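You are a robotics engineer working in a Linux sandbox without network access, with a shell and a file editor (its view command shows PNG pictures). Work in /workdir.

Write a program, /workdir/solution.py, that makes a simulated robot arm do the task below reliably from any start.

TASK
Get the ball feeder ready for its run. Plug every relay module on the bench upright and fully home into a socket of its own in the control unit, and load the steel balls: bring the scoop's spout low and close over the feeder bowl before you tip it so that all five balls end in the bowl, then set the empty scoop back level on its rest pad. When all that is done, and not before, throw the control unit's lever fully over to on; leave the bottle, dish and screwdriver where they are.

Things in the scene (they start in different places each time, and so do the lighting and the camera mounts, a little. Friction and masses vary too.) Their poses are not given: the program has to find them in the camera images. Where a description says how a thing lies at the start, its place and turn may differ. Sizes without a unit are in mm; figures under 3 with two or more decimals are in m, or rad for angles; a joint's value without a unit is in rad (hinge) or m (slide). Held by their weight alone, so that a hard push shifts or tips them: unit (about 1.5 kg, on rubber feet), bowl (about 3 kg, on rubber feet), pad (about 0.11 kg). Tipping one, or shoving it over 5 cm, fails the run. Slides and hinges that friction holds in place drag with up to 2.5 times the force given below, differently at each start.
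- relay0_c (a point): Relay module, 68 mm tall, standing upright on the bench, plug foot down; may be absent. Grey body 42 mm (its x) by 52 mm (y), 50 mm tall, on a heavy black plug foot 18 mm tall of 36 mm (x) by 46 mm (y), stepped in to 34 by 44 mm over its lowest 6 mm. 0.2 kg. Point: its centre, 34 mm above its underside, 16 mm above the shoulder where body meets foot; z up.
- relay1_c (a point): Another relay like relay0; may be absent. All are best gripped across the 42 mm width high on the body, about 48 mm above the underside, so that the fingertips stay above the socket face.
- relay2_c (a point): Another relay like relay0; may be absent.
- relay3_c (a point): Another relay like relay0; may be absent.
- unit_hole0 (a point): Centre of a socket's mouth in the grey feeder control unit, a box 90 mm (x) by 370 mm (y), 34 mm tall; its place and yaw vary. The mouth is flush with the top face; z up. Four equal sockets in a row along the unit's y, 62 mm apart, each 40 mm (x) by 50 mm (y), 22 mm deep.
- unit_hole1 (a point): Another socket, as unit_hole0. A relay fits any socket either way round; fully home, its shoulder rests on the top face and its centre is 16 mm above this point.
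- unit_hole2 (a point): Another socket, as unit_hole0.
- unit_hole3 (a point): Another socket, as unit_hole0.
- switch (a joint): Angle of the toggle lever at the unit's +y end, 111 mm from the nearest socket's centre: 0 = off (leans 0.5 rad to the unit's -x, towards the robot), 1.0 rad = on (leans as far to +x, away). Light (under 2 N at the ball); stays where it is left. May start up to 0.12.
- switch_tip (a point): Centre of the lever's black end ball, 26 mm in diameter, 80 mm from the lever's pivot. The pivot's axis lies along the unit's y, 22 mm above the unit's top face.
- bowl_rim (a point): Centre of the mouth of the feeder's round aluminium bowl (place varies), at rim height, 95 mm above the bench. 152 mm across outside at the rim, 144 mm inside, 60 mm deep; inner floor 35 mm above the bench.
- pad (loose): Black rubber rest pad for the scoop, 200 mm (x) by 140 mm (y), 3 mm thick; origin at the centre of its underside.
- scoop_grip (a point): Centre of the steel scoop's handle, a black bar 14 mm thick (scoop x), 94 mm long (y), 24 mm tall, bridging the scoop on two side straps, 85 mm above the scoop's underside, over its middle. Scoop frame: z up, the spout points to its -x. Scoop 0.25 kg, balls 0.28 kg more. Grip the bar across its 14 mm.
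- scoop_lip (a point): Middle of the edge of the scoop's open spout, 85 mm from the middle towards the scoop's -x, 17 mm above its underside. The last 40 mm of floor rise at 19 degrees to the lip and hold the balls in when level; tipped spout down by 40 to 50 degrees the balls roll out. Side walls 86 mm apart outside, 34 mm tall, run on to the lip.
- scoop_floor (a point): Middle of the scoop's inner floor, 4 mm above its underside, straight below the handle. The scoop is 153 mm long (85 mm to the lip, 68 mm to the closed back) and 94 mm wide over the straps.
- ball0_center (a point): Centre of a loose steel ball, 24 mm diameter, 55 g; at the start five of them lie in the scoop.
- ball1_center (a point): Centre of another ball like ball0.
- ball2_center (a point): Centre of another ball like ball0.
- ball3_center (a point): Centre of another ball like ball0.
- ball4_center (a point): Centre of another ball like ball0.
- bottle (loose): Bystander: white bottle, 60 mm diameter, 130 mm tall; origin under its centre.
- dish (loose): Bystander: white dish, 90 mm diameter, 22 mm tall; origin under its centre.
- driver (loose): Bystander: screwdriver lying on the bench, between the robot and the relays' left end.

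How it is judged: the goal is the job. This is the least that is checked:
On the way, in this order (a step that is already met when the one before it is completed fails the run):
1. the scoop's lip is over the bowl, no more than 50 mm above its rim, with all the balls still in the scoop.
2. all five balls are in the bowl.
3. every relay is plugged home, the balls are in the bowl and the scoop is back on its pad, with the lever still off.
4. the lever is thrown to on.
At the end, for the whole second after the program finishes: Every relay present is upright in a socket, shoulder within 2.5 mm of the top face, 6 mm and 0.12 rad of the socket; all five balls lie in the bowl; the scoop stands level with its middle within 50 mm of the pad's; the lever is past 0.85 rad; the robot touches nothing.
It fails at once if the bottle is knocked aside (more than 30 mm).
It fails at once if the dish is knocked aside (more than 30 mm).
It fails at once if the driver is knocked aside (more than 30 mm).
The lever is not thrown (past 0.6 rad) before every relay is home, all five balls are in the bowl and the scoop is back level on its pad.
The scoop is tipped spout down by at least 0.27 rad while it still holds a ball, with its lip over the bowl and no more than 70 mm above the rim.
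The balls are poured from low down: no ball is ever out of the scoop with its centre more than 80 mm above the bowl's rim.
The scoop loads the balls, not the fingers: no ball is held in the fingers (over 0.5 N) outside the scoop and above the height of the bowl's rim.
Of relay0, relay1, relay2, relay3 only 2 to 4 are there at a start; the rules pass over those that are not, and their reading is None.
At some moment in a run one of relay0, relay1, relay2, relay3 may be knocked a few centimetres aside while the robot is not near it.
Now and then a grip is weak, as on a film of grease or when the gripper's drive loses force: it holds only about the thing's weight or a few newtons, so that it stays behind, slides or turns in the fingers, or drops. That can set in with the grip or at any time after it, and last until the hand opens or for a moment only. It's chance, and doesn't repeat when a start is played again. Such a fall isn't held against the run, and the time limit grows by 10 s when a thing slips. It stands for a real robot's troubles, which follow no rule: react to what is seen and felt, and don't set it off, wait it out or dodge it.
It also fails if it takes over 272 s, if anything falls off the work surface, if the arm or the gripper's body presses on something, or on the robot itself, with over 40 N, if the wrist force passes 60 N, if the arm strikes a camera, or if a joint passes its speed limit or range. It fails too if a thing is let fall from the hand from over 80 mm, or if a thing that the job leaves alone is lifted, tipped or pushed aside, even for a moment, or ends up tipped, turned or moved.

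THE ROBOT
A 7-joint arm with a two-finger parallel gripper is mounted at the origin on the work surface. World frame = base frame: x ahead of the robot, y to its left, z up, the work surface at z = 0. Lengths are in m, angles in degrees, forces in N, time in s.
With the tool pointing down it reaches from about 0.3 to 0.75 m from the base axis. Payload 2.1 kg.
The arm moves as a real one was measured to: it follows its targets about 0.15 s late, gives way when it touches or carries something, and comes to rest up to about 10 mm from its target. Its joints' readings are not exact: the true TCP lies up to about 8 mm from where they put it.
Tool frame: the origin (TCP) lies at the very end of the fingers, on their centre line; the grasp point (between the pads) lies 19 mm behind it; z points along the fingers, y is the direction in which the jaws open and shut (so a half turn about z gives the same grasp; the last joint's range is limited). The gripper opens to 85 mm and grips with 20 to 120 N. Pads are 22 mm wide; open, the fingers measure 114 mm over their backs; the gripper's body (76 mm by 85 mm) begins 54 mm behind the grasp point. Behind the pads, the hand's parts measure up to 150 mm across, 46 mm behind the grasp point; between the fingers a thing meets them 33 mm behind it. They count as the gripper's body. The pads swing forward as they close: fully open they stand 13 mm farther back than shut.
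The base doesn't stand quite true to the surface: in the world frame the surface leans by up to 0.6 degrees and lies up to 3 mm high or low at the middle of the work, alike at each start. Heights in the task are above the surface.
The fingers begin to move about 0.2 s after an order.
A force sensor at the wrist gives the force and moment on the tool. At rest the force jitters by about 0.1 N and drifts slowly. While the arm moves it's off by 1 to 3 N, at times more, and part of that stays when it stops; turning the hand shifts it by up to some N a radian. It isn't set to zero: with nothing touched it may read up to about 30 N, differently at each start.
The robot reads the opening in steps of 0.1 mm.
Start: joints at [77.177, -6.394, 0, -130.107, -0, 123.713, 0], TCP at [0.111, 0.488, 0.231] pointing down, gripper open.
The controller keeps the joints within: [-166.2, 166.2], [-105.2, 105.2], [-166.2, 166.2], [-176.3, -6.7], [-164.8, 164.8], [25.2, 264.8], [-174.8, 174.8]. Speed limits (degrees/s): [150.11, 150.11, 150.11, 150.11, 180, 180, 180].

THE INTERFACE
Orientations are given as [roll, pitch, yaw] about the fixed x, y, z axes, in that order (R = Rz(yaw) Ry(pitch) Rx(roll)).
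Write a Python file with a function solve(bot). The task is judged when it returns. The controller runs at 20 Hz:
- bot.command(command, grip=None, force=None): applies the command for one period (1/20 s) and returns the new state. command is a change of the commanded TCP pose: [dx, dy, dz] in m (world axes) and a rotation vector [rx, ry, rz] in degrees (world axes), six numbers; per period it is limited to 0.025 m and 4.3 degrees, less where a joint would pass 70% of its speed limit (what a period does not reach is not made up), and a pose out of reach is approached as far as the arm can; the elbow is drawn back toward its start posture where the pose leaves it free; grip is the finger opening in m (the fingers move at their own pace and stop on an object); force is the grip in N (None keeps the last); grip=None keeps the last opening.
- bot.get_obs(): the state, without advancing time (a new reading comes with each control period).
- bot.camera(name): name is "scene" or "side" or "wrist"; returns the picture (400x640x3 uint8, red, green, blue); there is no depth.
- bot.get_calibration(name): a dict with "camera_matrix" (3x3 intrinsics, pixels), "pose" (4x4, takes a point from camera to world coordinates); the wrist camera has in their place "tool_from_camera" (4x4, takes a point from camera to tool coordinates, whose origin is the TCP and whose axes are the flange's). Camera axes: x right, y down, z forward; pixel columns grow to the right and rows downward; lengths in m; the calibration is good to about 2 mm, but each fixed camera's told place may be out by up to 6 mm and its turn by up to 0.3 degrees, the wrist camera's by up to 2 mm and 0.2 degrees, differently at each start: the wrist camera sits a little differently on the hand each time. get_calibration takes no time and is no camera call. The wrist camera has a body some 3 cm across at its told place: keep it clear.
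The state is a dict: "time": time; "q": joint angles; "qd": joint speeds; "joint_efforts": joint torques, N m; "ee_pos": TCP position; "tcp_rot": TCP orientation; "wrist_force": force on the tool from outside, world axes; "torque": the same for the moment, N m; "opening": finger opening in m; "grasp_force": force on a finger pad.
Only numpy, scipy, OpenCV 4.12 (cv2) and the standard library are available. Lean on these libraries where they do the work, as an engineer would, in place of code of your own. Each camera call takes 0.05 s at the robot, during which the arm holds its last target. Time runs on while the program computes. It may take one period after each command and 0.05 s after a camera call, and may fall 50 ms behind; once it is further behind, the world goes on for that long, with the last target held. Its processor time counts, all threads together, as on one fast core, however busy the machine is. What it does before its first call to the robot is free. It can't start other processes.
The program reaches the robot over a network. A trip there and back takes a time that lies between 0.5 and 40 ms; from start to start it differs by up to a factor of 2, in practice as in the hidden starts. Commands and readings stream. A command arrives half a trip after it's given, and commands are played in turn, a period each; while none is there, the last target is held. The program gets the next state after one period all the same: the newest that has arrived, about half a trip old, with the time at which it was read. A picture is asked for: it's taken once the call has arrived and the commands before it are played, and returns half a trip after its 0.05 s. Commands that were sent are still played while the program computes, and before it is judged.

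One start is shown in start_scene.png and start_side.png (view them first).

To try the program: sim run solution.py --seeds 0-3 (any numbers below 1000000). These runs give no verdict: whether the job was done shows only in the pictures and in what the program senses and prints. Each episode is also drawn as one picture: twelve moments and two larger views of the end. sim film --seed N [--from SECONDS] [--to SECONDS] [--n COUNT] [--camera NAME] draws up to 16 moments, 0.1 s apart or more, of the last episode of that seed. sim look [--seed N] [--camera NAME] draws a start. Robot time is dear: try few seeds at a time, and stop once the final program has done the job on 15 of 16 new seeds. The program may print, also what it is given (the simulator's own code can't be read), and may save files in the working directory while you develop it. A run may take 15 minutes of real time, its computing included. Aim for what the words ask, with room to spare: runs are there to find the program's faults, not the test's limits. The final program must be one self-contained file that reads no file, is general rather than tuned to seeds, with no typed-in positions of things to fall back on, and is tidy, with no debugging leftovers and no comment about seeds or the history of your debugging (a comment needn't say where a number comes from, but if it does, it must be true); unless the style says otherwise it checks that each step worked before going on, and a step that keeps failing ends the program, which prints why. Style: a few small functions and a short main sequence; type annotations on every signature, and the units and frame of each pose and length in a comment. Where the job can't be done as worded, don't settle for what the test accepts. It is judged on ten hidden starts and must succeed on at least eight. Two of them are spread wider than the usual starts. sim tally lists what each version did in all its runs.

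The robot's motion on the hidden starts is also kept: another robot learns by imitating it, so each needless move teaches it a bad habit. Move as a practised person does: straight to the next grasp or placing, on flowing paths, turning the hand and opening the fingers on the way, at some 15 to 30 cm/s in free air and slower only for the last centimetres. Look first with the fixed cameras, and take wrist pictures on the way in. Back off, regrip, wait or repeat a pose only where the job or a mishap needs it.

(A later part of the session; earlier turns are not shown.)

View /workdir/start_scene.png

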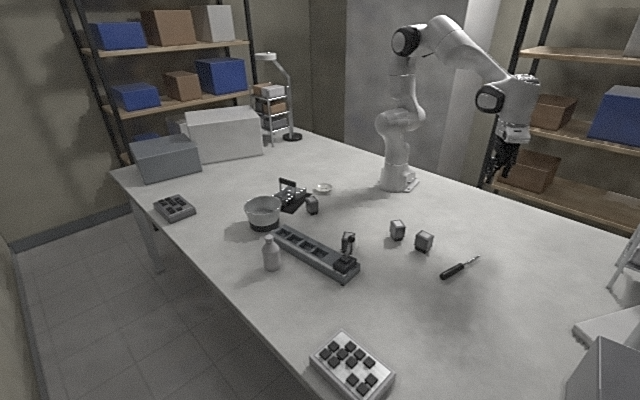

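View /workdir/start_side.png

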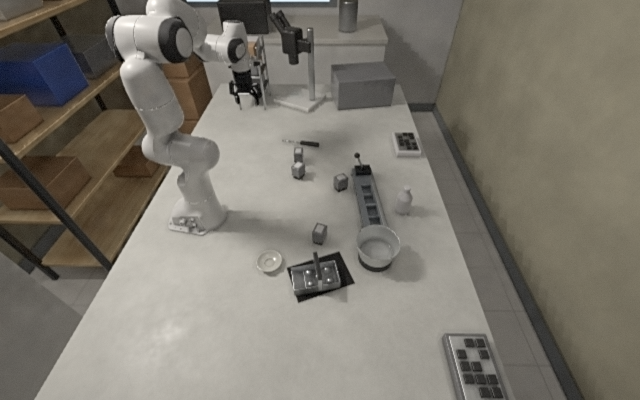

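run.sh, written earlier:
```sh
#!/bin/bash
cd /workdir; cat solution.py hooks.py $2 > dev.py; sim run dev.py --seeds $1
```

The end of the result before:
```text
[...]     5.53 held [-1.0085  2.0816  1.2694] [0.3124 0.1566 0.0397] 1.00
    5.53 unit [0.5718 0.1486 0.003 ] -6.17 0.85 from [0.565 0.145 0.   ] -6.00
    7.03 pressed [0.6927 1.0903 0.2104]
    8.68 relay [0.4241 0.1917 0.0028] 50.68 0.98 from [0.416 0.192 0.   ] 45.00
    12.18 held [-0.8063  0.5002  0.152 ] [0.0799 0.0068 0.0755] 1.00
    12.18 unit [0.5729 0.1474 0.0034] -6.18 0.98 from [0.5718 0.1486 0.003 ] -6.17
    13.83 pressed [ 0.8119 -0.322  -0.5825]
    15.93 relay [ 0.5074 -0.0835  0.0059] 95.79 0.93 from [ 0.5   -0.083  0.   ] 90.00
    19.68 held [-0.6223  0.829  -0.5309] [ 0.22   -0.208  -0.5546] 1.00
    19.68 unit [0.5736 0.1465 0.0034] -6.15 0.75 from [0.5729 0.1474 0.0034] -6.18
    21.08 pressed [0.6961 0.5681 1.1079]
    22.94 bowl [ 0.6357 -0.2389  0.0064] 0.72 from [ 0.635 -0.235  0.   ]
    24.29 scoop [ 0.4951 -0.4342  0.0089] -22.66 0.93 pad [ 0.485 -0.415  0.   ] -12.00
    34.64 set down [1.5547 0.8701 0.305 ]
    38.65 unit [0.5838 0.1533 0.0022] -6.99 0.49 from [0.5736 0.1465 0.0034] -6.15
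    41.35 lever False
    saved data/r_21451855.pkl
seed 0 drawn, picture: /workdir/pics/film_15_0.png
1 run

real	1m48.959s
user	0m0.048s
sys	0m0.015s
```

```bash
cd /workdir; python3 show.py 21451855 6 7 8 9 10 11 12 13 14 15 16 17; python3 trace.py 21451855 24 43 3
```

View /workdir/v.png

View /workdir/pics/film_15_0.png

```text
24.04 [ 492.1 -368.8  189.0] err [ 7.1 46.2 12.3] [-0.0  0.3  0.7] trim [ 0.6 -0.8  2.6] F [-1.2  0.6 -0.1] 50.0 0
24.19 [ 487.0 -400.9  187.4] err [ 2.0 14.1 17.4] [-0.1  0.2  0.3] trim [ 0.6 -0.9  2.5] F [-0.2 -1.8  1.4] 50.0 0
24.39 [ 485.0 -412.7  171.7] err [-2.6  7.1 15.0] [0.2 0.1 2.9] trim [ 0.6 -1.0  2.8] F [-0.6 -0.1 -0.9] 50.0 0
24.54 [ 486.0 -414.7  169.0] err [-5.3 12.3 32.1] [0.0 0.2 6.5] trim [ 0.6 -1.2  3.1] F [-0.3  0.5  1.1] 50.0 0
24.69 [ 487.5 -421.2  159.0] err [-7.6 13.0 42.0] [-0.2  0.1  7.6] trim [ 0.6 -1.3  2.8] F [-0.7  0.5  1.0] 50.0 0
24.84 [ 490.9 -427.8  136.0] err [-4.1  6.4 19.1] [-0.0 -0.0  3.7] trim [ 0.6 -1.3  2.4] F [ 1.1 -0.0 -0.9] 50.0 0
24.99 [ 494.8 -433.0  119.0] err [-0.3  1.2  6.6] [0.1 0.2 0.9] trim [ 0.7 -1.4  2.3] F [ 0.1 -0.9 -1.1] 50.0 0
25.14 [ 495.2 -434.4  115.9] err [ 0.1 -0.2 16.7] [0.2 0.1 0.2] trim [ 0.6 -1.4  2.4] F [ 0.2 -0.0  0.7] 50.0 0
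25.29 [ 495.0 -434.5  111.6] err [-0.0 -0.3 25.8] [-0.1 -0.0  0.1] trim [ 0.6 -1.3  2.3] F [ 0.4 -0.3  1.0] 50.0 0
25.44 [ 494.8 -433.4   98.4] err [-0.3  0.8 21.5] [-0.1 -0.2  0.1] trim [ 0.6 -1.3  2.1] F [ 0.1  0.0 -0.2] 50.0 0
25.59 [ 495.5 -433.4   84.7] err [0.5 0.8 7.8] [-0.1 -0.3  0.1] trim [ 0.6 -1.4  2.0] F [ 0.9 -0.4 -0.5] 50.0 0
25.74 [ 495.6 -433.6   77.6] err [0.5 0.6 0.7] [-0.1 -0.3  0.2] trim [ 0.6 -1.5  2.0] F [ 0.2 -0.0 -0.1] 50.0 0
25.89 [ 495.3 -433.8   77.4] err [0.2 0.4 0.4] [-0.0 -0.2  0.1] trim [ 0.5 -1.6  1.9] F [ 0.4 -0.1  0.3] 50.0 0
26.04 [ 495.2 -433.5   77.0] err [0.2 0.7 0.1] [ 0.0 -0.2  0.1] trim [ 0.5 -1.6  1.9] F [ 0.3 -0.2  0.2] 29.3 0
26.19 [ 495.6 -433.7   77.2] err [0.5 0.5 0.3] [-0.0 -0.2  0.2] trim [ 0.5 -1.6  1.9] F [-0.7  0.3  2.2] 12.5 98
26.34 [ 495.6 -433.7   77.2] err [  0.5   0.5 -23.2] [-0.0 -0.2  0.2] trim [ 0.4 -1.7  1.8] F [ 1.0 -0.5 -1.1] 12.5 98
26.49 [ 494.8 -433.3   79.3] err [ -0.2   0.9 -44.5] [ 0.2 -0.1  0.1] trim [ 0.3 -1.8  2.0] F [ 0.3  0.2 -6.0] 12.5 97
26.64 [ 495.1 -434.1   96.1] err [  0.0   0.1 -51.2] [0.3 0.1 0.1] trim [ 0.4 -1.9  2.5] F [ 0.1  0.6 -5.6] 12.5 97
26.79 [ 495.9 -434.6  123.1] err [  0.8  -0.4 -47.6] [0.1 0.0 0.1] trim [ 0.3 -1.8  3.0] F [-0.7 -0.2 -4.7] 12.5 98
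26.94 [ 495.2 -433.9  148.6] err [ -6.5  -3.7 -37.8] [ 0.1 -0.1  3.0] trim [ 0.3 -1.8  3.3] F [ 0.0  0.0 -4.2] 12.5 98
27.09 [ 496.0 -432.6  170.1] err [-25.8 -14.5 -16.3] [ 0.1 -0.2 11.1] trim [ 0.3 -1.9  3.5] F [ 0.3 -0.8 -4.3] 12.5 98
27.24 [ 506.2 -426.2  182.3] err [-35.7 -20.2  -4.1] [-0.0 -0.5 15.5] trim [ 0.3 -2.0  3.8] F [-0.4 -0.8 -4.0] 12.5 98
27.39 [ 523.4 -416.4  184.4] err [-38.6 -22.4  -2.0] [ 0.0 -0.5 16.1] trim [ 0.3 -2.1  4.0] F [ 0.0 -0.6 -5.1] 12.5 98
27.54 [ 543.4 -404.7  184.1] err [-38.6 -22.8  -2.3] [ 0.1 -0.4 16.2] trim [ 0.4 -2.0  4.2] F [ 1.5 -0.6 -5.0] 12.5 98
27.69 [ 564.3 -392.0  184.0] err [-37.7 -22.1  -2.4] [ 0.1 -0.3 16.2] trim [ 0.6 -2.0  4.3] F [ 1.1 -1.0 -5.4] 12.5 98
27.84 [ 584.3 -380.1  184.2] err [-37.8 -22.3  -2.2] [ 0.1 -0.2 16.3] trim [ 0.6 -2.0  4.5] F [ 0.7 -1.1 -4.1] 12.5 98
27.99 [ 603.8 -368.9  184.6] err [-38.4 -23.2  -1.8] [ 0.1 -0.1 16.2] trim [ 0.7 -1.9  4.6] F [ 1.7 -1.3 -4.7] 12.5 98
28.14 [ 623.6 -357.3  184.6] err [-18.6 -11.5  -1.8] [ 0.1 -0.0  7.6] trim [ 0.8 -1.9  4.8] F [ 2.8 -0.9 -5.6] 12.5 98
28.29 [ 638.1 -348.6  183.7] err [-4.1 -2.8 -2.6] [-0.1  0.1  1.5] trim [ 1.0 -1.7  5.0] F [ 2.1 -1.2 -4.7] 12.5 98
28.49 [ 642.3 -346.3  183.7] err [ 0.2 -2.9 -4.5] [2.1 0.1 0.0] trim [ 1.0 -1.7  5.4] F [ 1.5 -2.0 -4.6] 12.5 98
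28.64 [ 642.4 -346.2  184.3] err [ 0.5 -6.1 -6.4] [ 5.5  0.1 -0.1] trim [ 1.0 -1.6  5.8] F [ 1.7 -2.5 -5.0] 12.5 98
28.79 [ 642.6 -345.4  186.4] err [ 1.0 -9.2 -6.6] [ 6.7  0.2 -0.3] trim [ 1.0 -1.3  6.1] F [ 1.4 -3.2 -4.7] 12.5 98
28.94 [ 643.0 -340.0  189.2] err [ 1.6 -7.9 -5.9] [ 6.6  0.4 -0.3] trim [ 0.9 -1.0  6.5] F [ 2.1 -1.8 -4.4] 12.5 98
29.09 [ 642.4 -334.5  192.0] err [ 1.3 -6.7 -4.8] [ 6.5  0.4 -0.3] trim [ 0.7 -1.1  6.7] F [ 2.4 -2.0 -4.5] 12.5 98
29.24 [ 640.8 -331.7  194.3] err [-0.1 -8.5 -4.1] [ 6.5  0.4 -0.3] trim [ 0.6 -1.2  6.9] F [ 1.6 -2.9 -4.9] 12.5 98
29.39 [ 640.0 -327.9  195.8] err [-0.5 -9.5 -4.1] [ 6.5  0.3 -0.3] trim [ 0.8 -1.1  7.0] F [ 1.2 -2.2 -4.6] 12.4 98
29.54 [ 640.5 -322.3  197.8] err [ 0.3 -9.0 -4.5] [ 6.5  0.2 -0.3] trim [ 0.9 -1.0  7.2] F [ 1.6 -1.3 -4.3] 12.4 98
29.69 [ 640.7 -317.3  201.4] err [ 0.7 -9.2 -3.2] [ 6.5  0.1 -0.2] trim [ 0.9 -1.0  7.2] F [ 1.6 -2.1 -3.5] 12.4 98
29.84 [ 640.0 -312.7  204.7] err [  0.5 -10.1  -1.7] [ 6.5 -0.0 -0.3] trim [ 0.9 -1.0  7.0] F [ 1.7 -2.0 -2.2] 12.4 101
29.99 [ 639.6 -307.2  206.5] err [  0.3 -10.2  -1.4] [ 6.5 -0.1 -0.2] trim [ 0.9 -1.0  6.8] F [ 1.9 -1.5 -2.5] 12.4 101
30.14 [ 639.2 -301.2  207.5] err [ 0.3 -9.9 -1.7] [ 6.6 -0.1 -0.2] trim [ 0.9 -1.0  6.6] F [ 1.3 -2.4 -1.4] 12.4 101
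30.29 [ 639.6 -295.0  208.0] err [ 1.1 -9.5 -1.8] [ 6.8 -0.2 -0.0] trim [ 1.0 -1.1  6.5] F [ 2.3 -1.9 -2.0] 12.4 101
30.44 [ 638.6 -289.2  208.2] err [ 0.3 -7.7 -2.1] [ 5.7 -0.0 -0.1] trim [ 0.9 -1.3  6.5] F [ 2.2 -2.8 -2.4] 12.4 101
30.59 [ 637.5 -283.2  209.3] err [-0.8 -1.7 -1.0] [ 2.4  0.0 -0.1] trim [ 1.0 -1.4  6.7] F [ 2.2 -2.3 -2.3] 12.4 101
30.74 [ 637.6 -278.4  210.0] err [-0.7  3.2 -0.3] [ 0.5 -0.2 -0.0] trim [ 1.1 -1.7  6.8] F [ 1.3 -0.8 -2.5] 12.4 101
30.89 [ 637.1 -280.4  211.0] err [-1.1  1.1  0.6] [ 0.3 -0.3 -0.2] trim [ 1.2 -2.2  6.7] F [ 1.5 -2.3 -1.9] 12.4 101
31.04 [ 636.5 -282.0  211.4] err [-1.7 -0.4  1.0] [ 0.2 -0.3 -0.3] trim [ 1.4 -2.3  6.6] F [ 1.9 -2.0 -2.2] 12.4 101
31.19 [ 636.7 -281.7  211.3] err [-1.6 -0.1  1.0] [ 0.2 -0.3 -0.3] trim [ 1.7 -2.2  6.5] F [ 1.8 -2.1 -2.0] 12.4 101
31.39 [ 636.8 -281.6  211.4] err [-2.3 12.5  2.4] [-7.8 -0.3 -0.3] trim [ 1.9 -2.2  6.3] F [ 1.7 -2.2 -2.2] 12.4 101
31.54 [ 637.6 -282.3  210.3] err [-2.2 24.4  2.5] [-14.1  -0.0  -0.0] trim [ 2.1 -2.3  6.2] F [ 2.0 -0.2 -2.1] 12.4 101
31.69 [ 636.7 -292.3  207.8] err [-3.9 26.9  1.4] [-15.6   0.4  -0.2] trim [ 2.3 -2.8  6.2] F [ 1.2 -0.3 -2.6] 12.4 101
31.84 [ 636.1 -309.6  210.9] err [-5.1 19.6 12.0] [-16.1   0.1  -0.2] trim [ 2.7 -3.1  6.2] F [ 1.2 -1.9 -1.4] 12.4 101
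31.99 [ 637.9 -324.0  209.4] err [-3.9 15.1 18.0] [-17.1  -0.1  -0.3] trim [ 3.0 -2.8  5.6] F [ 1.5 -2.2 -1.1] 12.4 101
32.19 [ 640.1 -334.4  195.4] err [ 6.0 16.2  9.0] [-11.8   0.8  -3.9] trim [ 3.3 -2.4  5.3] F [ 1.8 -2.4 -2.1] 12.4 101
32.34 [ 642.7 -343.0  188.7] err [33.2 22.4  2.3] [ -5.8   0.7 -13.7] trim [ 3.3 -2.0  5.6] F [ 3.3 -2.1 -2.7] 12.4 101
32.49 [ 631.6 -356.4  185.8] err [46.7 23.8 -0.6] [ -1.5   0.3 -19.0] trim [ 3.1 -1.9  5.7] F [ 3.3  0.1 -1.3] 12.4 101
32.64 [ 606.8 -375.8  186.6] err [46.3 19.1  0.3] [ -0.3   0.1 -20.0] trim [ 2.9 -1.5  5.8] F [ 1.5 -2.9 -1.8] 12.4 101
32.79 [ 584.3 -385.0  188.6] err [48.3 24.6  2.2] [  0.0  -0.2 -19.8] trim [ 2.8 -1.2  5.7] F [ 1.6 -1.1 -0.6] 12.4 101
32.94 [ 560.4 -396.6  188.5] err [49.0 27.8  2.1] [ -0.0  -0.2 -19.7] trim [ 2.6 -1.1  5.6] F [ 1.4 -0.7 -2.7] 12.4 101
33.09 [ 534.5 -412.5  187.6] err [39.4 21.7  8.7] [ -0.1  -0.2 -16.2] trim [ 2.4 -1.2  5.5] F [ 0.9  0.6 -2.1] 12.4 101
33.24 [ 510.7 -426.5  186.4] err [15.7  7.7 30.0] [-0.1 -0.3 -6.1] trim [ 2.3 -1.1  5.4] F [ 0.9 -0.3 -1.9] 12.4 101
33.39 [ 499.0 -431.9  176.0] err [ 3.9  2.3 42.1] [-0.3 -0.4 -0.6] trim [ 2.1 -1.1  5.3] F [-1.4 -0.3 -0.5] 12.4 101
33.54 [ 497.3 -431.3  154.4] err [ 2.3  2.9 43.0] [-0.2 -0.4  0.1] trim [ 1.9 -1.3  5.2] F [ 0.1 -0.6 -1.1] 12.4 101
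33.69 [ 497.3 -431.4  131.5] err [ 2.2  2.8 42.6] [-0.2 -0.4  0.2] trim [ 1.7 -1.5  5.0] F [ 0.5  0.1 -1.7] 12.4 101
33.84 [ 497.5 -431.4  109.3] err [ 2.4  2.8 20.4] [-0.2 -0.4  0.2] trim [ 1.5 -1.7  4.9] F [ 1.3 -0.2 -2.0] 12.4 101
33.99 [ 497.9 -431.6   93.1] err [2.8 2.6 4.2] [-0.2 -0.4  0.2] trim [ 1.3 -2.0  4.8] F [ 0.5 -0.4 -2.6] 12.4 101
34.14 [ 497.4 -432.1   89.7] err [2.4 2.1 4.4] [-0.2 -0.4  0.1] trim [ 0.9 -2.4  4.7] F [ 0.5 -0.3 -1.2] 12.4 101
34.29 [ 496.8 -432.8   89.6] err [1.7 1.4 9.8] [-0.1 -0.4  0.1] trim [ 0.5 -2.7  4.6] F [ 0.3 -0.1 -1.7] 12.4 101
34.44 [ 496.6 -433.0   86.3] err [ 1.5  1.2 11.9] [-0.1 -0.4  0.1] trim [ 0.3 -2.9  4.3] F [ 0.2 -0.2 -1.6] 12.4 101
34.59 [ 496.6 -433.3   79.4] err [ 1.5  0.9 10.5] [-0.2 -0.4  0.1] trim [ 0.1 -3.0  4.1] F [ 0.1 -0.4 -1.9] 12.4 101
34.74 [ 497.1 -433.5   77.2] err [2.1 0.7 0.0] [-0.2 -0.3  0.1] trim [ 0.0 -3.1  4.0] F [-1.1  2.6  5.4] 12.4 102
34.89 [ 497.1 -433.5   77.3] err [2.1 0.7 0.1] [-0.2 -0.3  0.1] trim [ 0.0 -3.1  4.0] F [0.3 0.2 0.2] 18.4 0
35.04 [ 497.3 -433.7   77.5] err [2.2 0.5 0.3] [-0.3 -0.3  0.1] trim [ 0.0 -3.1  4.0] F [0.4 0.1 0.3] 40.7 0
35.19 [ 497.3 -433.9   77.8] err [  2.2   0.3 -37.9] [-0.3 -0.3  0.1] trim [-0.3 -3.1  4.0] F [ 0.3  0.1 -0.5] 45.0 0
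35.34 [ 497.3 -434.8   89.7] err [  2.2  -0.6 -64.6] [-0.3 -0.2  0.1] trim [-0.6 -3.1  4.0] F [ 0.6 -0.1 -0.7] 45.0 0
35.54 [ 497.4 -435.7  137.3] err [  1.3 -14.5 -42.9] [-0.3 -0.1 -0.2] trim [-0.7 -3.1  3.8] F [ 0.8 -1.1  1.9] 45.0 0
35.69 [ 494.9 -431.8  163.3] err [ -4.1 -49.6 -17.4] [-0.2 -0.1 -1.0] trim [-0.7 -3.1  3.3] F [ 0.3 -1.1  0.6] 45.0 0
35.84 [ 497.1 -412.1  174.0] err [ -5.0 -68.9  -7.1] [ 0.0 -0.1 -1.4] trim [-0.7 -3.1  3.2] F [ 0.2 -0.2 -0.2] 45.0 0
35.99 [ 501.4 -376.2  179.8] err [ -3.7 -72.0  -1.8] [ 0.1  0.2 -1.4] trim [-0.8 -3.1  3.4] F [ 0.8 -0.8 -0.1] 45.0 0
36.14 [ 503.4 -338.6  185.1] err [ -4.7 -73.4   2.9] [ 0.1  0.3 -1.4] trim [-0.8 -3.1  3.3] F [-1.1 -0.1  0.5] 45.0 0
36.29 [ 505.4 -299.1  184.8] err [ -5.8 -72.9   2.1] [ 0.1  0.2 -1.4] trim [-0.8 -3.0  3.2] F [-0.1 -0.3 -0.1] 45.0 0
36.44 [ 508.5 -259.5  183.6] err [ -5.6 -72.3   0.5] [ 0.1  0.1 -1.4] trim [-0.8 -3.0  3.1] F [-0.4 -0.4 -0.5] 45.0 0
36.65 [ 512.5 -206.3  184.6] err [ -4.6 -58.1   1.0] [ 0.0  0.2 -1.0] trim [-0.9 -3.1  3.1] F [ 0.4  1.2 -0.8] 45.0 0
36.80 [ 512.7 -182.2  185.8] err [ -7.4 -73.1   1.7] [-0.1  0.4 -1.4] trim [-0.9 -3.5  3.0] F [-0.2 -1.1  0.1] 45.0 0
36.95 [ 515.6 -148.7  185.2] err [ -7.6 -78.5   0.6] [ 0.1  0.4 -1.4] trim [-0.8 -3.3  2.9] F [ 0.5 -0.3  0.1] 45.0 0
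37.10 [ 519.8 -104.3  185.4] err [ -6.4 -73.1   0.2] [ 0.1  0.5 -1.2] trim [-0.7 -3.1  2.8] F [ 0.3 -0.5  0.2] 45.0 0
37.25 [522.2 -65.3 186.5] err [ -7.0 -73.2   0.9] [ 0.1  0.6 -1.2] trim [-0.7 -3.0  2.8] F [-0.2 -0.5  0.6] 45.0 0
37.40 [524.7 -28.6 187.0] err [ -7.6 -75.4   0.9] [ 0.0  0.7 -1.2] trim [-0.6 -2.9  2.7] F [ 0.4 -0.7 -0.2] 45.0 0
37.55 [526.8  10.2 188.0] err [ -8.5 -75.6   1.3] [-0.1  0.6 -1.2] trim [-0.5 -2.8  2.7] F [-0.5 -1.3 -1.1] 45.0 0
37.70 [531.7  50.4 188.9] err [ -6.5 -74.4   1.7] [-0.3  0.2 -1.3] trim [-0.4 -2.7  2.6] F [ 0.8 -0.5  0.5] 45.0 0
37.90 [536.2 102.5 187.8] err [ -5.1 -61.4   0.2] [ 0.1  0.0 -1.0] trim [-0.4 -2.7  2.5] F [-0.6  0.8  1.7] 45.0 0
38.05 [538.7 129.0 187.6] err [ -5.6 -73.9  -0.6] [ 0.2  0.2 -1.3] trim [-0.4 -3.0  2.5] F [-0.5 -1.1 -0.5] 45.0 0
38.20 [541.8 164.0 189.0] err [ -5.5 -77.8   0.4] [ 0.2  0.1 -1.4] trim [-0.4 -2.8  2.4] F [-0.1 -0.7  1.3] 45.0 0
38.35 [543.3 207.2 190.1] err [ -7.0 -73.6   0.9] [ 0.2  0.0 -1.3] trim [-0.4 -2.6  2.4] F [-0.4  0.2  0.7] 45.0 0
38.50 [546.0 246.4 190.5] err [ -6.3 -60.4   1.0] [ 0.2  0.0 -1.0] trim [-0.4 -2.5  2.3] F [-0.7 -0.4  0.5] 45.0 0
38.70 [550.1 291.4 190.0] err [ -2.2 -15.4   8.5] [0.3 0.1 0.0] trim [-0.3 -2.6  2.2] F [ 0.4  1.9 -0.2] 45.0 0
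38.85 [552.4 300.3 186.6] err [ 0.1 -6.5 29.1] [0.4 0.2 0.2] trim [-0.3 -2.7  2.3] F [0.1 0.5 0.7] 45.0 0
39.00 [552.7 302.0 176.3] err [ 0.4 -4.8 42.8] [0.3 0.1 0.1] trim [-0.3 -2.1  2.4] F [ 0.0 -0.3  1.3] 45.0 0
39.15 [550.5 306.5 155.2] err [-1.9 -0.3 37.7] [0.1 0.2 0.1] trim [-0.3 -1.8  2.4] F [-0.7  1.0  0.0] 45.0 0
39.30 [550.9 306.2 132.0] err [-1.4 -0.7 14.5] [0.1 0.3 0.1] trim [-0.2 -1.8  2.3] F [-0.5 -0.0 -0.6] 45.0 0
39.45 [552.5 305.4 118.9] err [-7.1 -0.7  0.2] [ 0.2  0.2 -0.1] trim [-0.1 -1.7  2.2] F [-0.6 -0.2 -0.5] 45.0 0
39.60 [554.3 305.5 118.9] err [-16.3   0.7  -1.6] [ 0.0  0.2 -0.1] trim [-0.1 -1.5  2.1] F [-0.8  0.3  0.1] 45.0 0
39.75 [561.9 304.6 121.2] err [-19.7   0.9  -1.1] [-0.2  0.3  0.1] trim [-0.2 -1.3  1.9] F [-4.3  0.4  4.7] 45.0 2
39.90 [568.4 303.9 123.9] err [-24.2   1.4  -0.1] [0.3 0.5 0.1] trim [ 0.0 -1.2  1.6] F [-2.8  0.3  3.1] 45.0 1
40.05 [580.6 302.4 125.6] err [-22.2   1.0   0.7] [0.1 0.4 0.1] trim [ 0.5 -1.1  1.2] F [-2.4  1.1  1.9] 45.0 1
40.20 [593.5 300.6 125.0] err [-18.1   0.1   1.0] [-0.0  0.3  0.0] trim [ 0.7 -1.0  0.9] F [-1.2  0.0  1.6] 45.0 1
40.35 [604.0 299.7 124.2] err [-16.4   0.2   1.2] [-0.1  0.2  0.0] trim [ 0.8 -0.7  0.9] F [-0.9 -0.0  1.0] 45.0 0
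40.50 [613.0 298.9 124.0] err [-13.0   0.0   2.3] [-0.1  0.3  0.0] trim [ 0.8 -0.6  0.9] F [-0.6 -0.4  0.7] 45.0 0
40.65 [621.2 298.2 123.2] err [-8.8 -0.3  2.8] [-0.1  0.2  0.0] trim [ 0.8 -0.4  0.9] F [-0.8 -0.6  1.0] 45.0 0
40.80 [627.1 298.0 121.3] err [-6.9 -0.1  2.4] [-0.1  0.1 -0.0] trim [ 0.8 -0.2  0.8] F [-1.1 -0.3  0.6] 45.0 0
40.95 [631.6 297.8 119.8] err [-6.4  0.2  2.4] [-0.2  0.1 -0.0] trim [ 0.7 -0.1  0.9] F [-1.1 -0.4  0.5] 45.0 0
41.10 [635.2 297.4 118.7] err [-2.8 -0.2  1.2] [-0.1  0.1 -0.0] trim [ 0.6 -0.0  0.9] F [-1.2 -0.2  0.7] 45.0 0
41.25 [635.7 297.3 118.3] err [-2.3 -0.3  0.8] [ 0.2  0.1 -0.1] trim [0.5 0.0 0.9] F [-3.0 -0.5  1.5] 45.0 1
41.40 [635.6 297.3 118.1] err [-0.0 -0.6 -3.7] [ 0.2  0.2 -0.1] trim [0.7 0.0 0.9] F [-2.7 -0.3  2.5] 45.0 1
41.55 [635.6 297.4 118.2] err [  7.1  -1.2 -16.2] [ 0.1  0.2 -0.2] trim [1.0 0.1 0.8] F [-2.7 -0.5  0.7] 45.0 1
41.70 [635.1 298.0 122.1] err [  6.5  -0.6 -35.9] [-0.0  0.1 -0.2] trim [1.2 0.1 0.9] F [ 0.2 -0.3 -1.1] 45.0 0
41.85 [632.5 299.3 138.4] err [  3.9   0.7 -43.2] [-0.2 -0.0 -0.2] trim [1.0 0.1 1.1] F [-1.5  0.0 -0.8] 45.0 0
42.00 [630.7 298.9 162.5] err [  2.1   0.3 -27.0] [-0.2  0.0 -0.1] trim [0.8 0.0 1.2] F [ 0.3 -0.1 -0.4] 45.0 0
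42.15 [629.9 298.2 182.3] err [ 1.3 -0.4 -7.2] [-0.2  0.0 -0.1] trim [0.7 0.0 1.2] F [ 0.1 -0.0  1.1] 45.0 0
```

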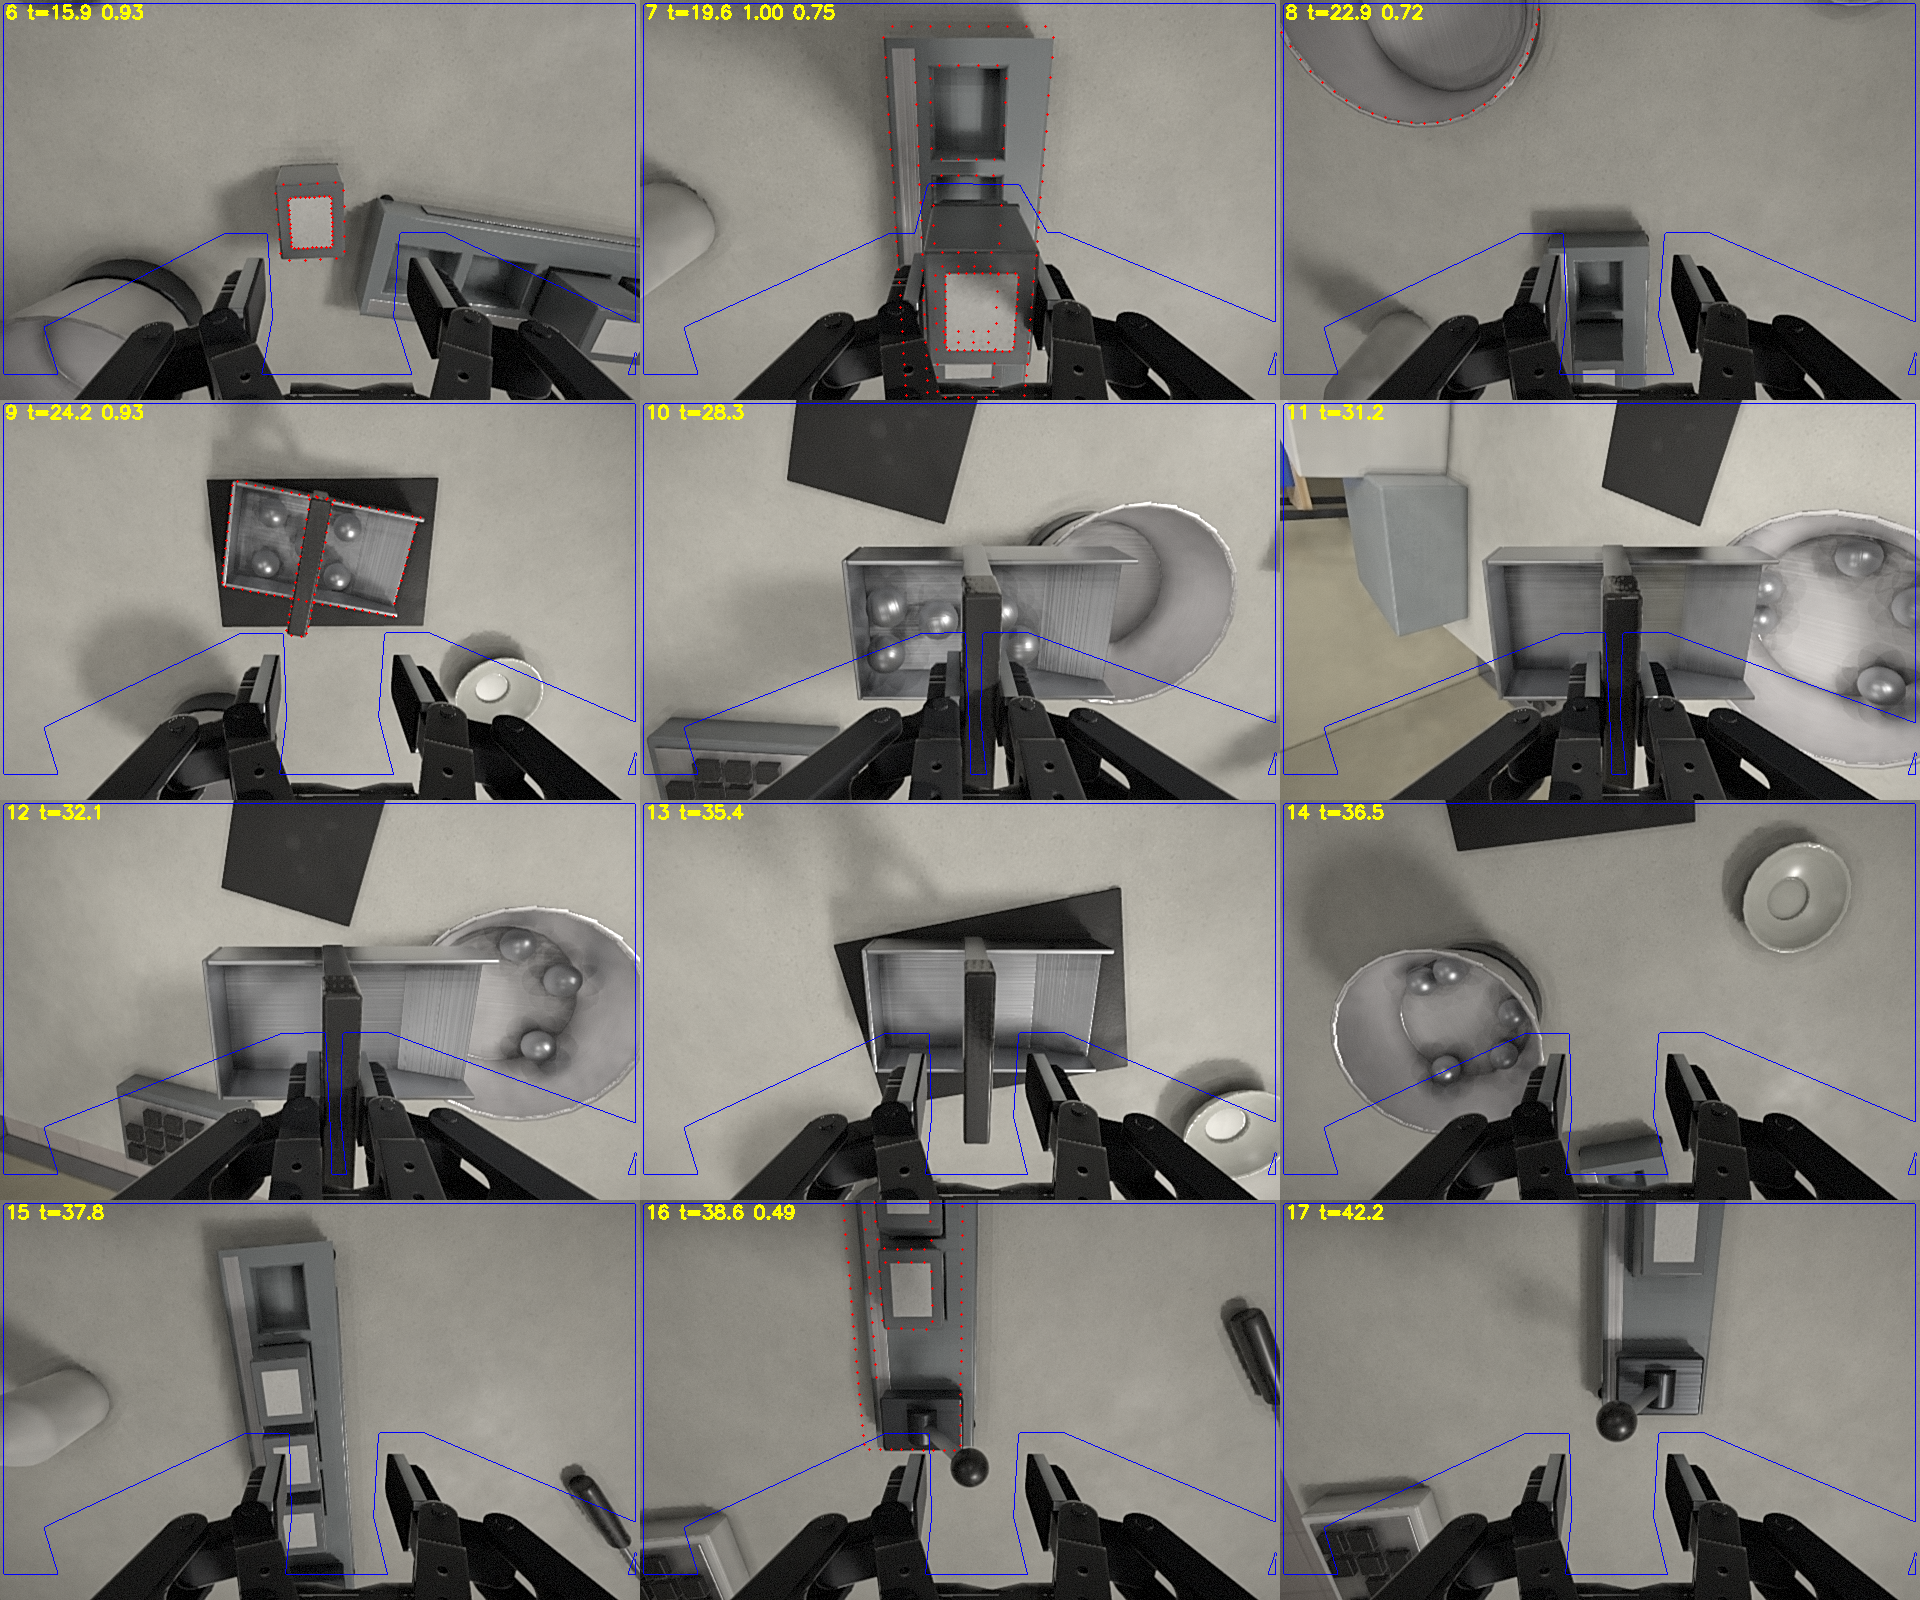

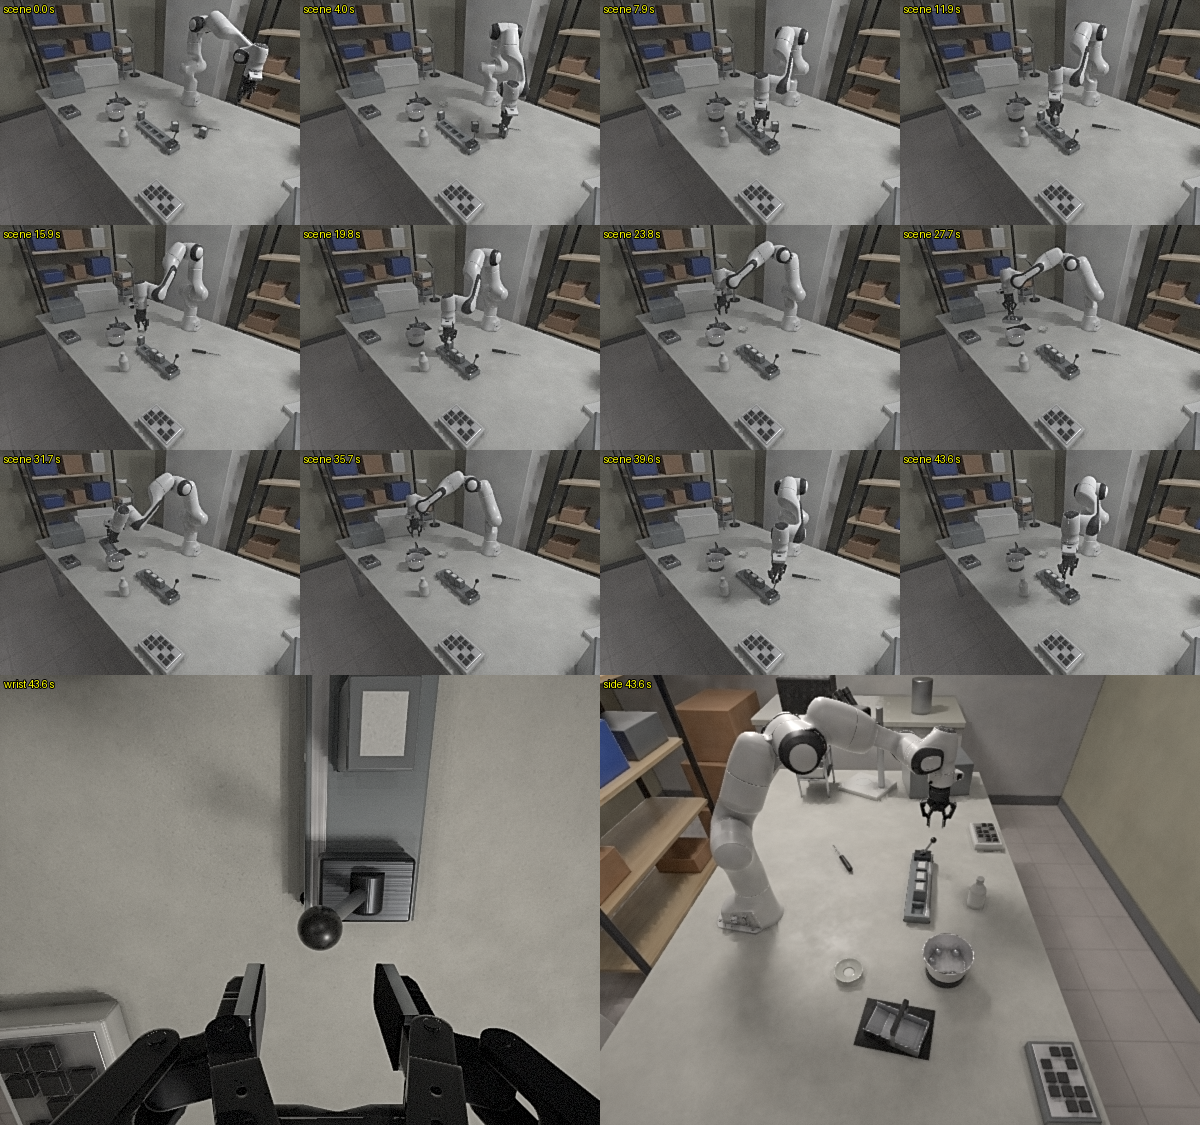

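```bash
cd /workdir; cat > m2.py <<'E'
from show import *
from scipy.ndimage import map_coordinates
from scipy.signal import find_peaks
L=load('21451855')
m=np.vstack([S.rectangle(42,52,34,-1,6,y*1e3) for y in S.SOCKET_Y]+[S.line((45,-170),(45,100),34,-1,5),S.line((-45,100),(-45,-170),34,-1,5)])
V=view(L['views'][7]); T=[f[3] for f in L['fits'] if f[0]==7][-1]; T,s=S.refine(V,m,T); print(T[:3,3],s)
ys=np.arange(-195,-90,.15)/1e3; xs=np.linspace(-.012,.012,30); X,Y=np.meshgrid(xs,ys)
p=V.project(S.apply(T,np.stack([X,Y,X*0+.034],-1))); g=np.gradient(map_coordinates(V.image,[p[...,1],p[...,0]],order=3).mean(1))*100
print([(round(float(ys[j]*1e3),1),round(float(g[j]),1)) for j in find_peaks(abs(g),height=.8)[0]])
E
python3 m2.py; time ./run.sh 1-6 | grep -v 'relay?'
```

```text
[0.57375455 0.14669221 0.00333503] 0.9382716049382716
[(-187.6, -1.3), (-179.8, 3.6), (-165.9, -2.8), (-164.5, -2.8), (-156.0, 1.5), (-132.1, -1.1), (-130.6, -1.5), (-128.5, -1.2), (-118.5, 1.0), (-116.8, 1.2), (-114.0, 5.2), (-112.5, -4.0), (-105.9, 1.5), (-104.5, -3.6)]
seed 1: ran (37.28 s, 1.16 s of it while the program computed)
  peaks (forces smoothed over 0.04 s; joint_speed as a share of its limit): {'wrist_N': 10.21, 'joint_speed': 0.56}
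  printed:
    2.71 relay [0.3344 0.3156 0.0032] 109.15 0.91 from [0.331 0.311 0.   ] 105.00
    7.16 held [1.0386 0.0681 0.1192] [0.607  0.1139 0.1377] 1.00
    7.16 unit [0.5434 0.1193 0.0025] 6.74 0.95 from [0.535 0.115 0.   ] 9.00
    8.66 pressed [0.8785 0.8874 0.6484]
    10.52 relay [0.4251 0.0938 0.0042] 124.34 0.97 from [0.42  0.092 0.   ] 120.00
    14.07 held [ 1.166   1.6965 -0.6374] [ 0.568  -0.0005 -0.0319] 1.00
    14.07 unit [0.5444 0.1186 0.0032] 6.60 0.94 from [0.5434 0.1193 0.0025] 6.74
    15.52 pressed [ 0.958  -0.1106  0.3138]
    17.37 bowl [ 0.4289 -0.1432  0.0005] 0.97 from [ 0.425 -0.145  0.   ]
    18.72 scoop [ 0.3976 -0.3548  0.0067] -16.39 0.90 pad [ 0.395 -0.365  0.   ] -12.00
    28.92 set down [-0.5476 -1.2364 -0.122 ]
    32.48 unit [0.5406 0.1344 0.0064] 6.51 0.70 from [0.5444 0.1186 0.0032] 6.60
    35.08 lever True
    saved data/r_21571675.pkl
seed 2: ran (49.86 s, 0.79 s of it while the program computed)
  peaks (forces smoothed over 0.04 s; joint_speed as a share of its limit): {'wrist_N': 32.16, 'joint_speed': 0.49}
  printed:
    2.54 relay [0.3563 0.2377 0.0012] 157.57 1.00 from [0.355 0.24  0.   ] 165.00
    5.50 held [-0.4281  2.8701  0.6796] [ 0.5699 -0.0271 -0.1715] 1.00
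    5.50 unit [0.4704 0.231  0.0018] -5.29 0.85 from [0.48 0.25 0.  ] -3.00
    7.30 pressed [ 0.4025  0.1275 -0.8259]
    9.35 relay [ 0.507  -0.017   0.0042] 102.66 0.88 from [ 0.504 -0.005  0.   ] 120.00
    13.10 held [-0.2652  3.5059 -1.795 ] [ 1.3743 -0.294  -0.2137] 0.94
    13.10 unit [0.4719 0.2295 0.0019] -5.25 0.94 from [0.4704 0.231  0.0018] -5.29
    14.75 pressed [ 0.1207  0.1266 -2.6524]
    16.95 relay [ 0.518  -0.1047  0.0043] 163.90 0.95 from [ 0.518 -0.099  0.   ] 165.00
    21.90 held [ -0.1517   2.683  -16.309 ] [ 0.0114 -0.1178 -0.6935] 0.88
    21.90 unit [0.4728 0.2292 0.0019] -5.19 0.72 from [0.4719 0.2295 0.0019] -5.25
    24.05 pressed [-1.6773 -0.628  16.3628]
    24.60 held [ -0.238    2.4095 -16.2074] [-0.1453 -0.0312 -0.7491] 0.85
    24.60 unit [0.4726 0.2287 0.0024] -5.17 0.65 from [0.4728 0.2292 0.0019] -5.19
    27.10 pressed [ 1.5662  0.779  -0.5848]
    28.95 bowl [ 0.641  -0.1503  0.0003] 0.95 from [ 0.635 -0.145  0.   ]
    30.20 scoop [ 0.4989 -0.3564  0.0072] 14.58 0.92 pad [ 0.505 -0.355  0.   ] 12.00
    40.96 set down [1.6675 0.9585 0.4424]
    44.96 unit [0.4702 0.2327 0.0056] -5.45 0.83 from [0.4726 0.2287 0.0024] -5.17
    47.66 lever False
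    saved data/r_21621876.pkl
seed 3: ran (34.9 s, 1.19 s of it while the program computed)
  peaks (forces smoothed over 0.04 s; joint_speed as a share of its limit): {'wrist_N': 10.55, 'joint_speed': 0.4}
  printed:
    2.86 relay [0.4575 0.3501 0.0023] 27.80 0.97 from [0.456 0.344 0.   ] 30.00
    7.31 held [0.2636 0.6878 1.2907] [-0.1356 -0.398  -0.5145] 1.00
    7.31 unit [0.6865 0.085  0.0047] 1.58 0.94 from [0.67 0.1  0.  ] 3.00
    9.11 pressed [-0.2488  0.232  -0.5657]
    11.07 relay [0.5548 0.1456 0.0029] 69.12 0.91 from [0.552 0.14  0.   ] 75.00
    14.72 held [-0.1     0.4815 -0.1328] [ 0.2809  0.0165 -0.0734] 1.00
    14.72 unit [0.6874 0.0839 0.005 ] 1.67 0.90 from [0.6865 0.085  0.0047] 1.58
    16.42 pressed [ 0.8718  0.6372 -0.9012]
    18.37 relay [0.4416 0.108  0.003 ] 65.76 0.97 from [0.439 0.104 0.   ] 75.00
    22.07 held [-0.2764  0.2067  0.7475] [-0.2363  0.1136 -0.2127] 1.00
    22.07 unit [0.6881 0.0833 0.0054] 1.62 0.75 from [0.6874 0.0839 0.005 ] 1.67
    23.72 pressed [ 0.6018  0.7536 -0.8536]
    26.07 relay [0.4153 0.2482 0.0024] 156.35 0.93 from [0.411 0.24  0.   ] 165.00
    30.32 held [-0.1012  0.6123  0.7509] [ 0.2299 -0.0852 -0.4316] 1.00
    30.32 unit [0.6894 0.0795 0.0048] 1.39 0.76 from [0.6881 0.0833 0.0054] 1.62
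    31.37 pressed [ 0.1331  0.6238 17.7551]
    31.87 held [0.1721 0.4991 0.743 ] [ 0.1166 -0.3286 -0.4471] 1.00
    31.87 unit [0.688  0.0603 0.0037] 2.04 0.44 from [0.6894 0.0795 0.0048] 1.39
    32.97 pressed [ 0.119   0.4681 19.3266]
    33.52 held [0.0676 0.769  0.4796] [ 0.1589 -0.2199 -0.366 ] 1.00
    33.52 unit [0.67   0.0563 0.0037] 5.67 0.00 from [0.688  0.0603 0.0037] 2.04
    Stopped: cannot make out the sockets.
    saved data/r_21568734.pkl
seed 4: ran (43.38 s, 0.96 s of it while the program computed)
  peaks (forces smoothed over 0.04 s; joint_speed as a share of its limit): {'wrist_N': 11.8, 'joint_speed': 0.49}
  printed:
    2.23 relay [0.3458 0.3392 0.0023] -5.52 1.00 from [0.335 0.337 0.   ] 0.00
    6.93 held [ 0.0337  1.8024 -0.4971] [ 0.1828 -0.2197 -0.049 ] 1.00
    6.93 unit [0.6141 0.0515 0.001 ] -5.19 0.92 from [0.605 0.05  0.   ] -3.00
    8.48 pressed [0.9831 0.7574 0.7965]
    10.13 relay [0.4709 0.0006 0.0027] 29.98 0.93 from [0.46  0.001 0.   ] 30.00
    13.38 held [ 0.4084  2.2199 -0.7659] [ 0.4974 -0.5025 -0.2108] 1.00
    13.38 unit [0.6149 0.0508 0.002 ] -5.23 0.97 from [0.6141 0.0515 0.001 ] -5.19
    14.88 pressed [ 0.826  -0.6306  0.0576]
    16.88 relay [0.4349 0.2272 0.0016] 150.73 0.93 from [0.424 0.228 0.   ] 150.00
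    20.73 held [ 0.6439  1.1117 -0.3342] [ 0.1661 -0.7075 -0.1919] 1.00
    20.73 unit [0.6153 0.05   0.0025] -5.22 0.81 from [0.6149 0.0508 0.002 ] -5.23
    22.18 pressed [ 0.8162  0.7161 -0.0434]
    23.68 bowl [ 0.4424 -0.2063 -0.0004] 0.95 from [ 0.44  -0.205  0.   ]
    24.68 scoop [ 0.5911 -0.3302  0.0042] -12.68 0.94 pad [ 0.585 -0.335  0.   ] -6.00
    35.09 set down [1.2295 0.6905 0.8735]
    38.29 unit [0.6275 0.0664 0.0026] -4.95 0.51 from [0.6153 0.05   0.0025] -5.22
    40.99 lever False
    saved data/r_21591770.pkl
seed 5: ran (30.14 s, 0.93 s of it while the program computed)
  peaks (forces smoothed over 0.04 s; joint_speed as a share of its limit): {'wrist_N': 8.83, 'joint_speed': 0.54}
  printed:
    2.38 relay [0.3205 0.3216 0.0007] -3.30 1.00 from [0.316 0.321 0.   ] 0.00
    6.28 held [-0.4932  1.4474  1.2836] [ 0.1213 -0.0983 -0.3909] 1.00
    6.28 unit [0.657  0.1242 0.0021] -2.70 0.92 from [0.65 0.13 0.  ] 0.00
    8.68 pressed [ 0.7346  0.8365 -0.3506]
    10.49 relay [0.5469 0.0529 0.0023] 116.23 0.97 from [0.54  0.054 0.   ] 120.00
    14.04 held [-0.7661  1.6021 -0.4873] [0.642  0.0979 0.044 ] 1.00
    14.04 unit [0.6585 0.1233 0.0022] -2.86 0.97 from [0.657  0.1242 0.0021] -2.70
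    15.74 pressed [0.5245 0.5419 0.0965]
    17.69 relay [0.4893 0.1143 0.0027] 102.28 0.98 from [0.486 0.117 0.   ] 105.00
    21.44 held [-0.4991  0.8453 -0.8621] [ 0.5352 -0.1177 -0.0403] 1.00
    21.44 unit [0.6592 0.123  0.0023] -2.74 0.78 from [0.6585 0.1233 0.0022] -2.86
    23.09 pressed [0.7364 1.3588 0.7697]
    25.04 relay [0.4503 0.1939 0.002 ] 106.01 0.95 from [0.444 0.196 0.   ] 105.00
    28.84 held [-0.2668  0.3973 -0.4637] [ 0.354  -0.2763 -0.2604] 1.00
    28.84 unit [0.6652 0.121  0.0023] -3.96 0.00 from [0.6592 0.123  0.0023] -2.74
    Stopped: cannot make out the sockets.
    saved data/r_21649651.pkl
seed 6: ran (37.22 s, 0.55 s of it while the program computed)
  peaks (forces smoothed over 0.04 s; joint_speed as a share of its limit): {'wrist_N': 8.75, 'joint_speed': 0.51}
  printed:
    2.05 relay [0.3455 0.3307 0.0042] 2.87 1.00 from [0.343 0.332 0.   ] 15.00
    5.16 held [-0.8258  1.4681  0.7882] [0.205  0.0723 0.129 ] 1.00
    5.16 unit [0.526  0.1691 0.0035] -1.04 0.97 from [0.525 0.17  0.   ] 0.00
    6.56 pressed [-0.026   0.762   0.9761]
    8.66 relay [ 0.4541 -0.0814  0.0053] 152.90 0.98 from [ 0.454 -0.076  0.   ] 150.00
    12.31 held [-0.7865  2.0746 -0.1273] [0.5014 0.0114 0.0653] 1.00
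    12.31 unit [0.527  0.168  0.0038] -1.17 0.97 from [0.526  0.1691 0.0035] -1.04
    13.76 pressed [0.5642 0.7126 0.0095]
    15.51 bowl [ 0.643  -0.0884  0.0025] 0.94 from [ 0.635 -0.09   0.   ]
    17.16 scoop [ 0.5203 -0.3987  0.0089] 22.07 0.77 pad [ 0.54 -0.4   0.  ] 12.00
    28.42 set down [1.9689 1.1008 1.5005]
    32.32 unit [0.5262 0.177  0.0063] -1.31 0.81 from [0.527  0.168  0.0038] -1.17
    35.02 lever False
    saved data/r_21669179.pkl
seed 1 drawn, picture: /workdir/pics/film_21_1.png
seed 2 drawn, picture: /workdir/pics/film_21_2.png
seed 3 drawn, picture: /workdir/pics/film_21_3.png
seed 4 drawn, picture: /workdir/pics/film_21_4.png
seed 5 drawn, picture: /workdir/pics/film_21_5.png
seed 6 drawn, picture: /workdir/pics/film_21_6.png
6 run

real	3m18.848s
user	0m0.042s
sys	0m0.022s
```

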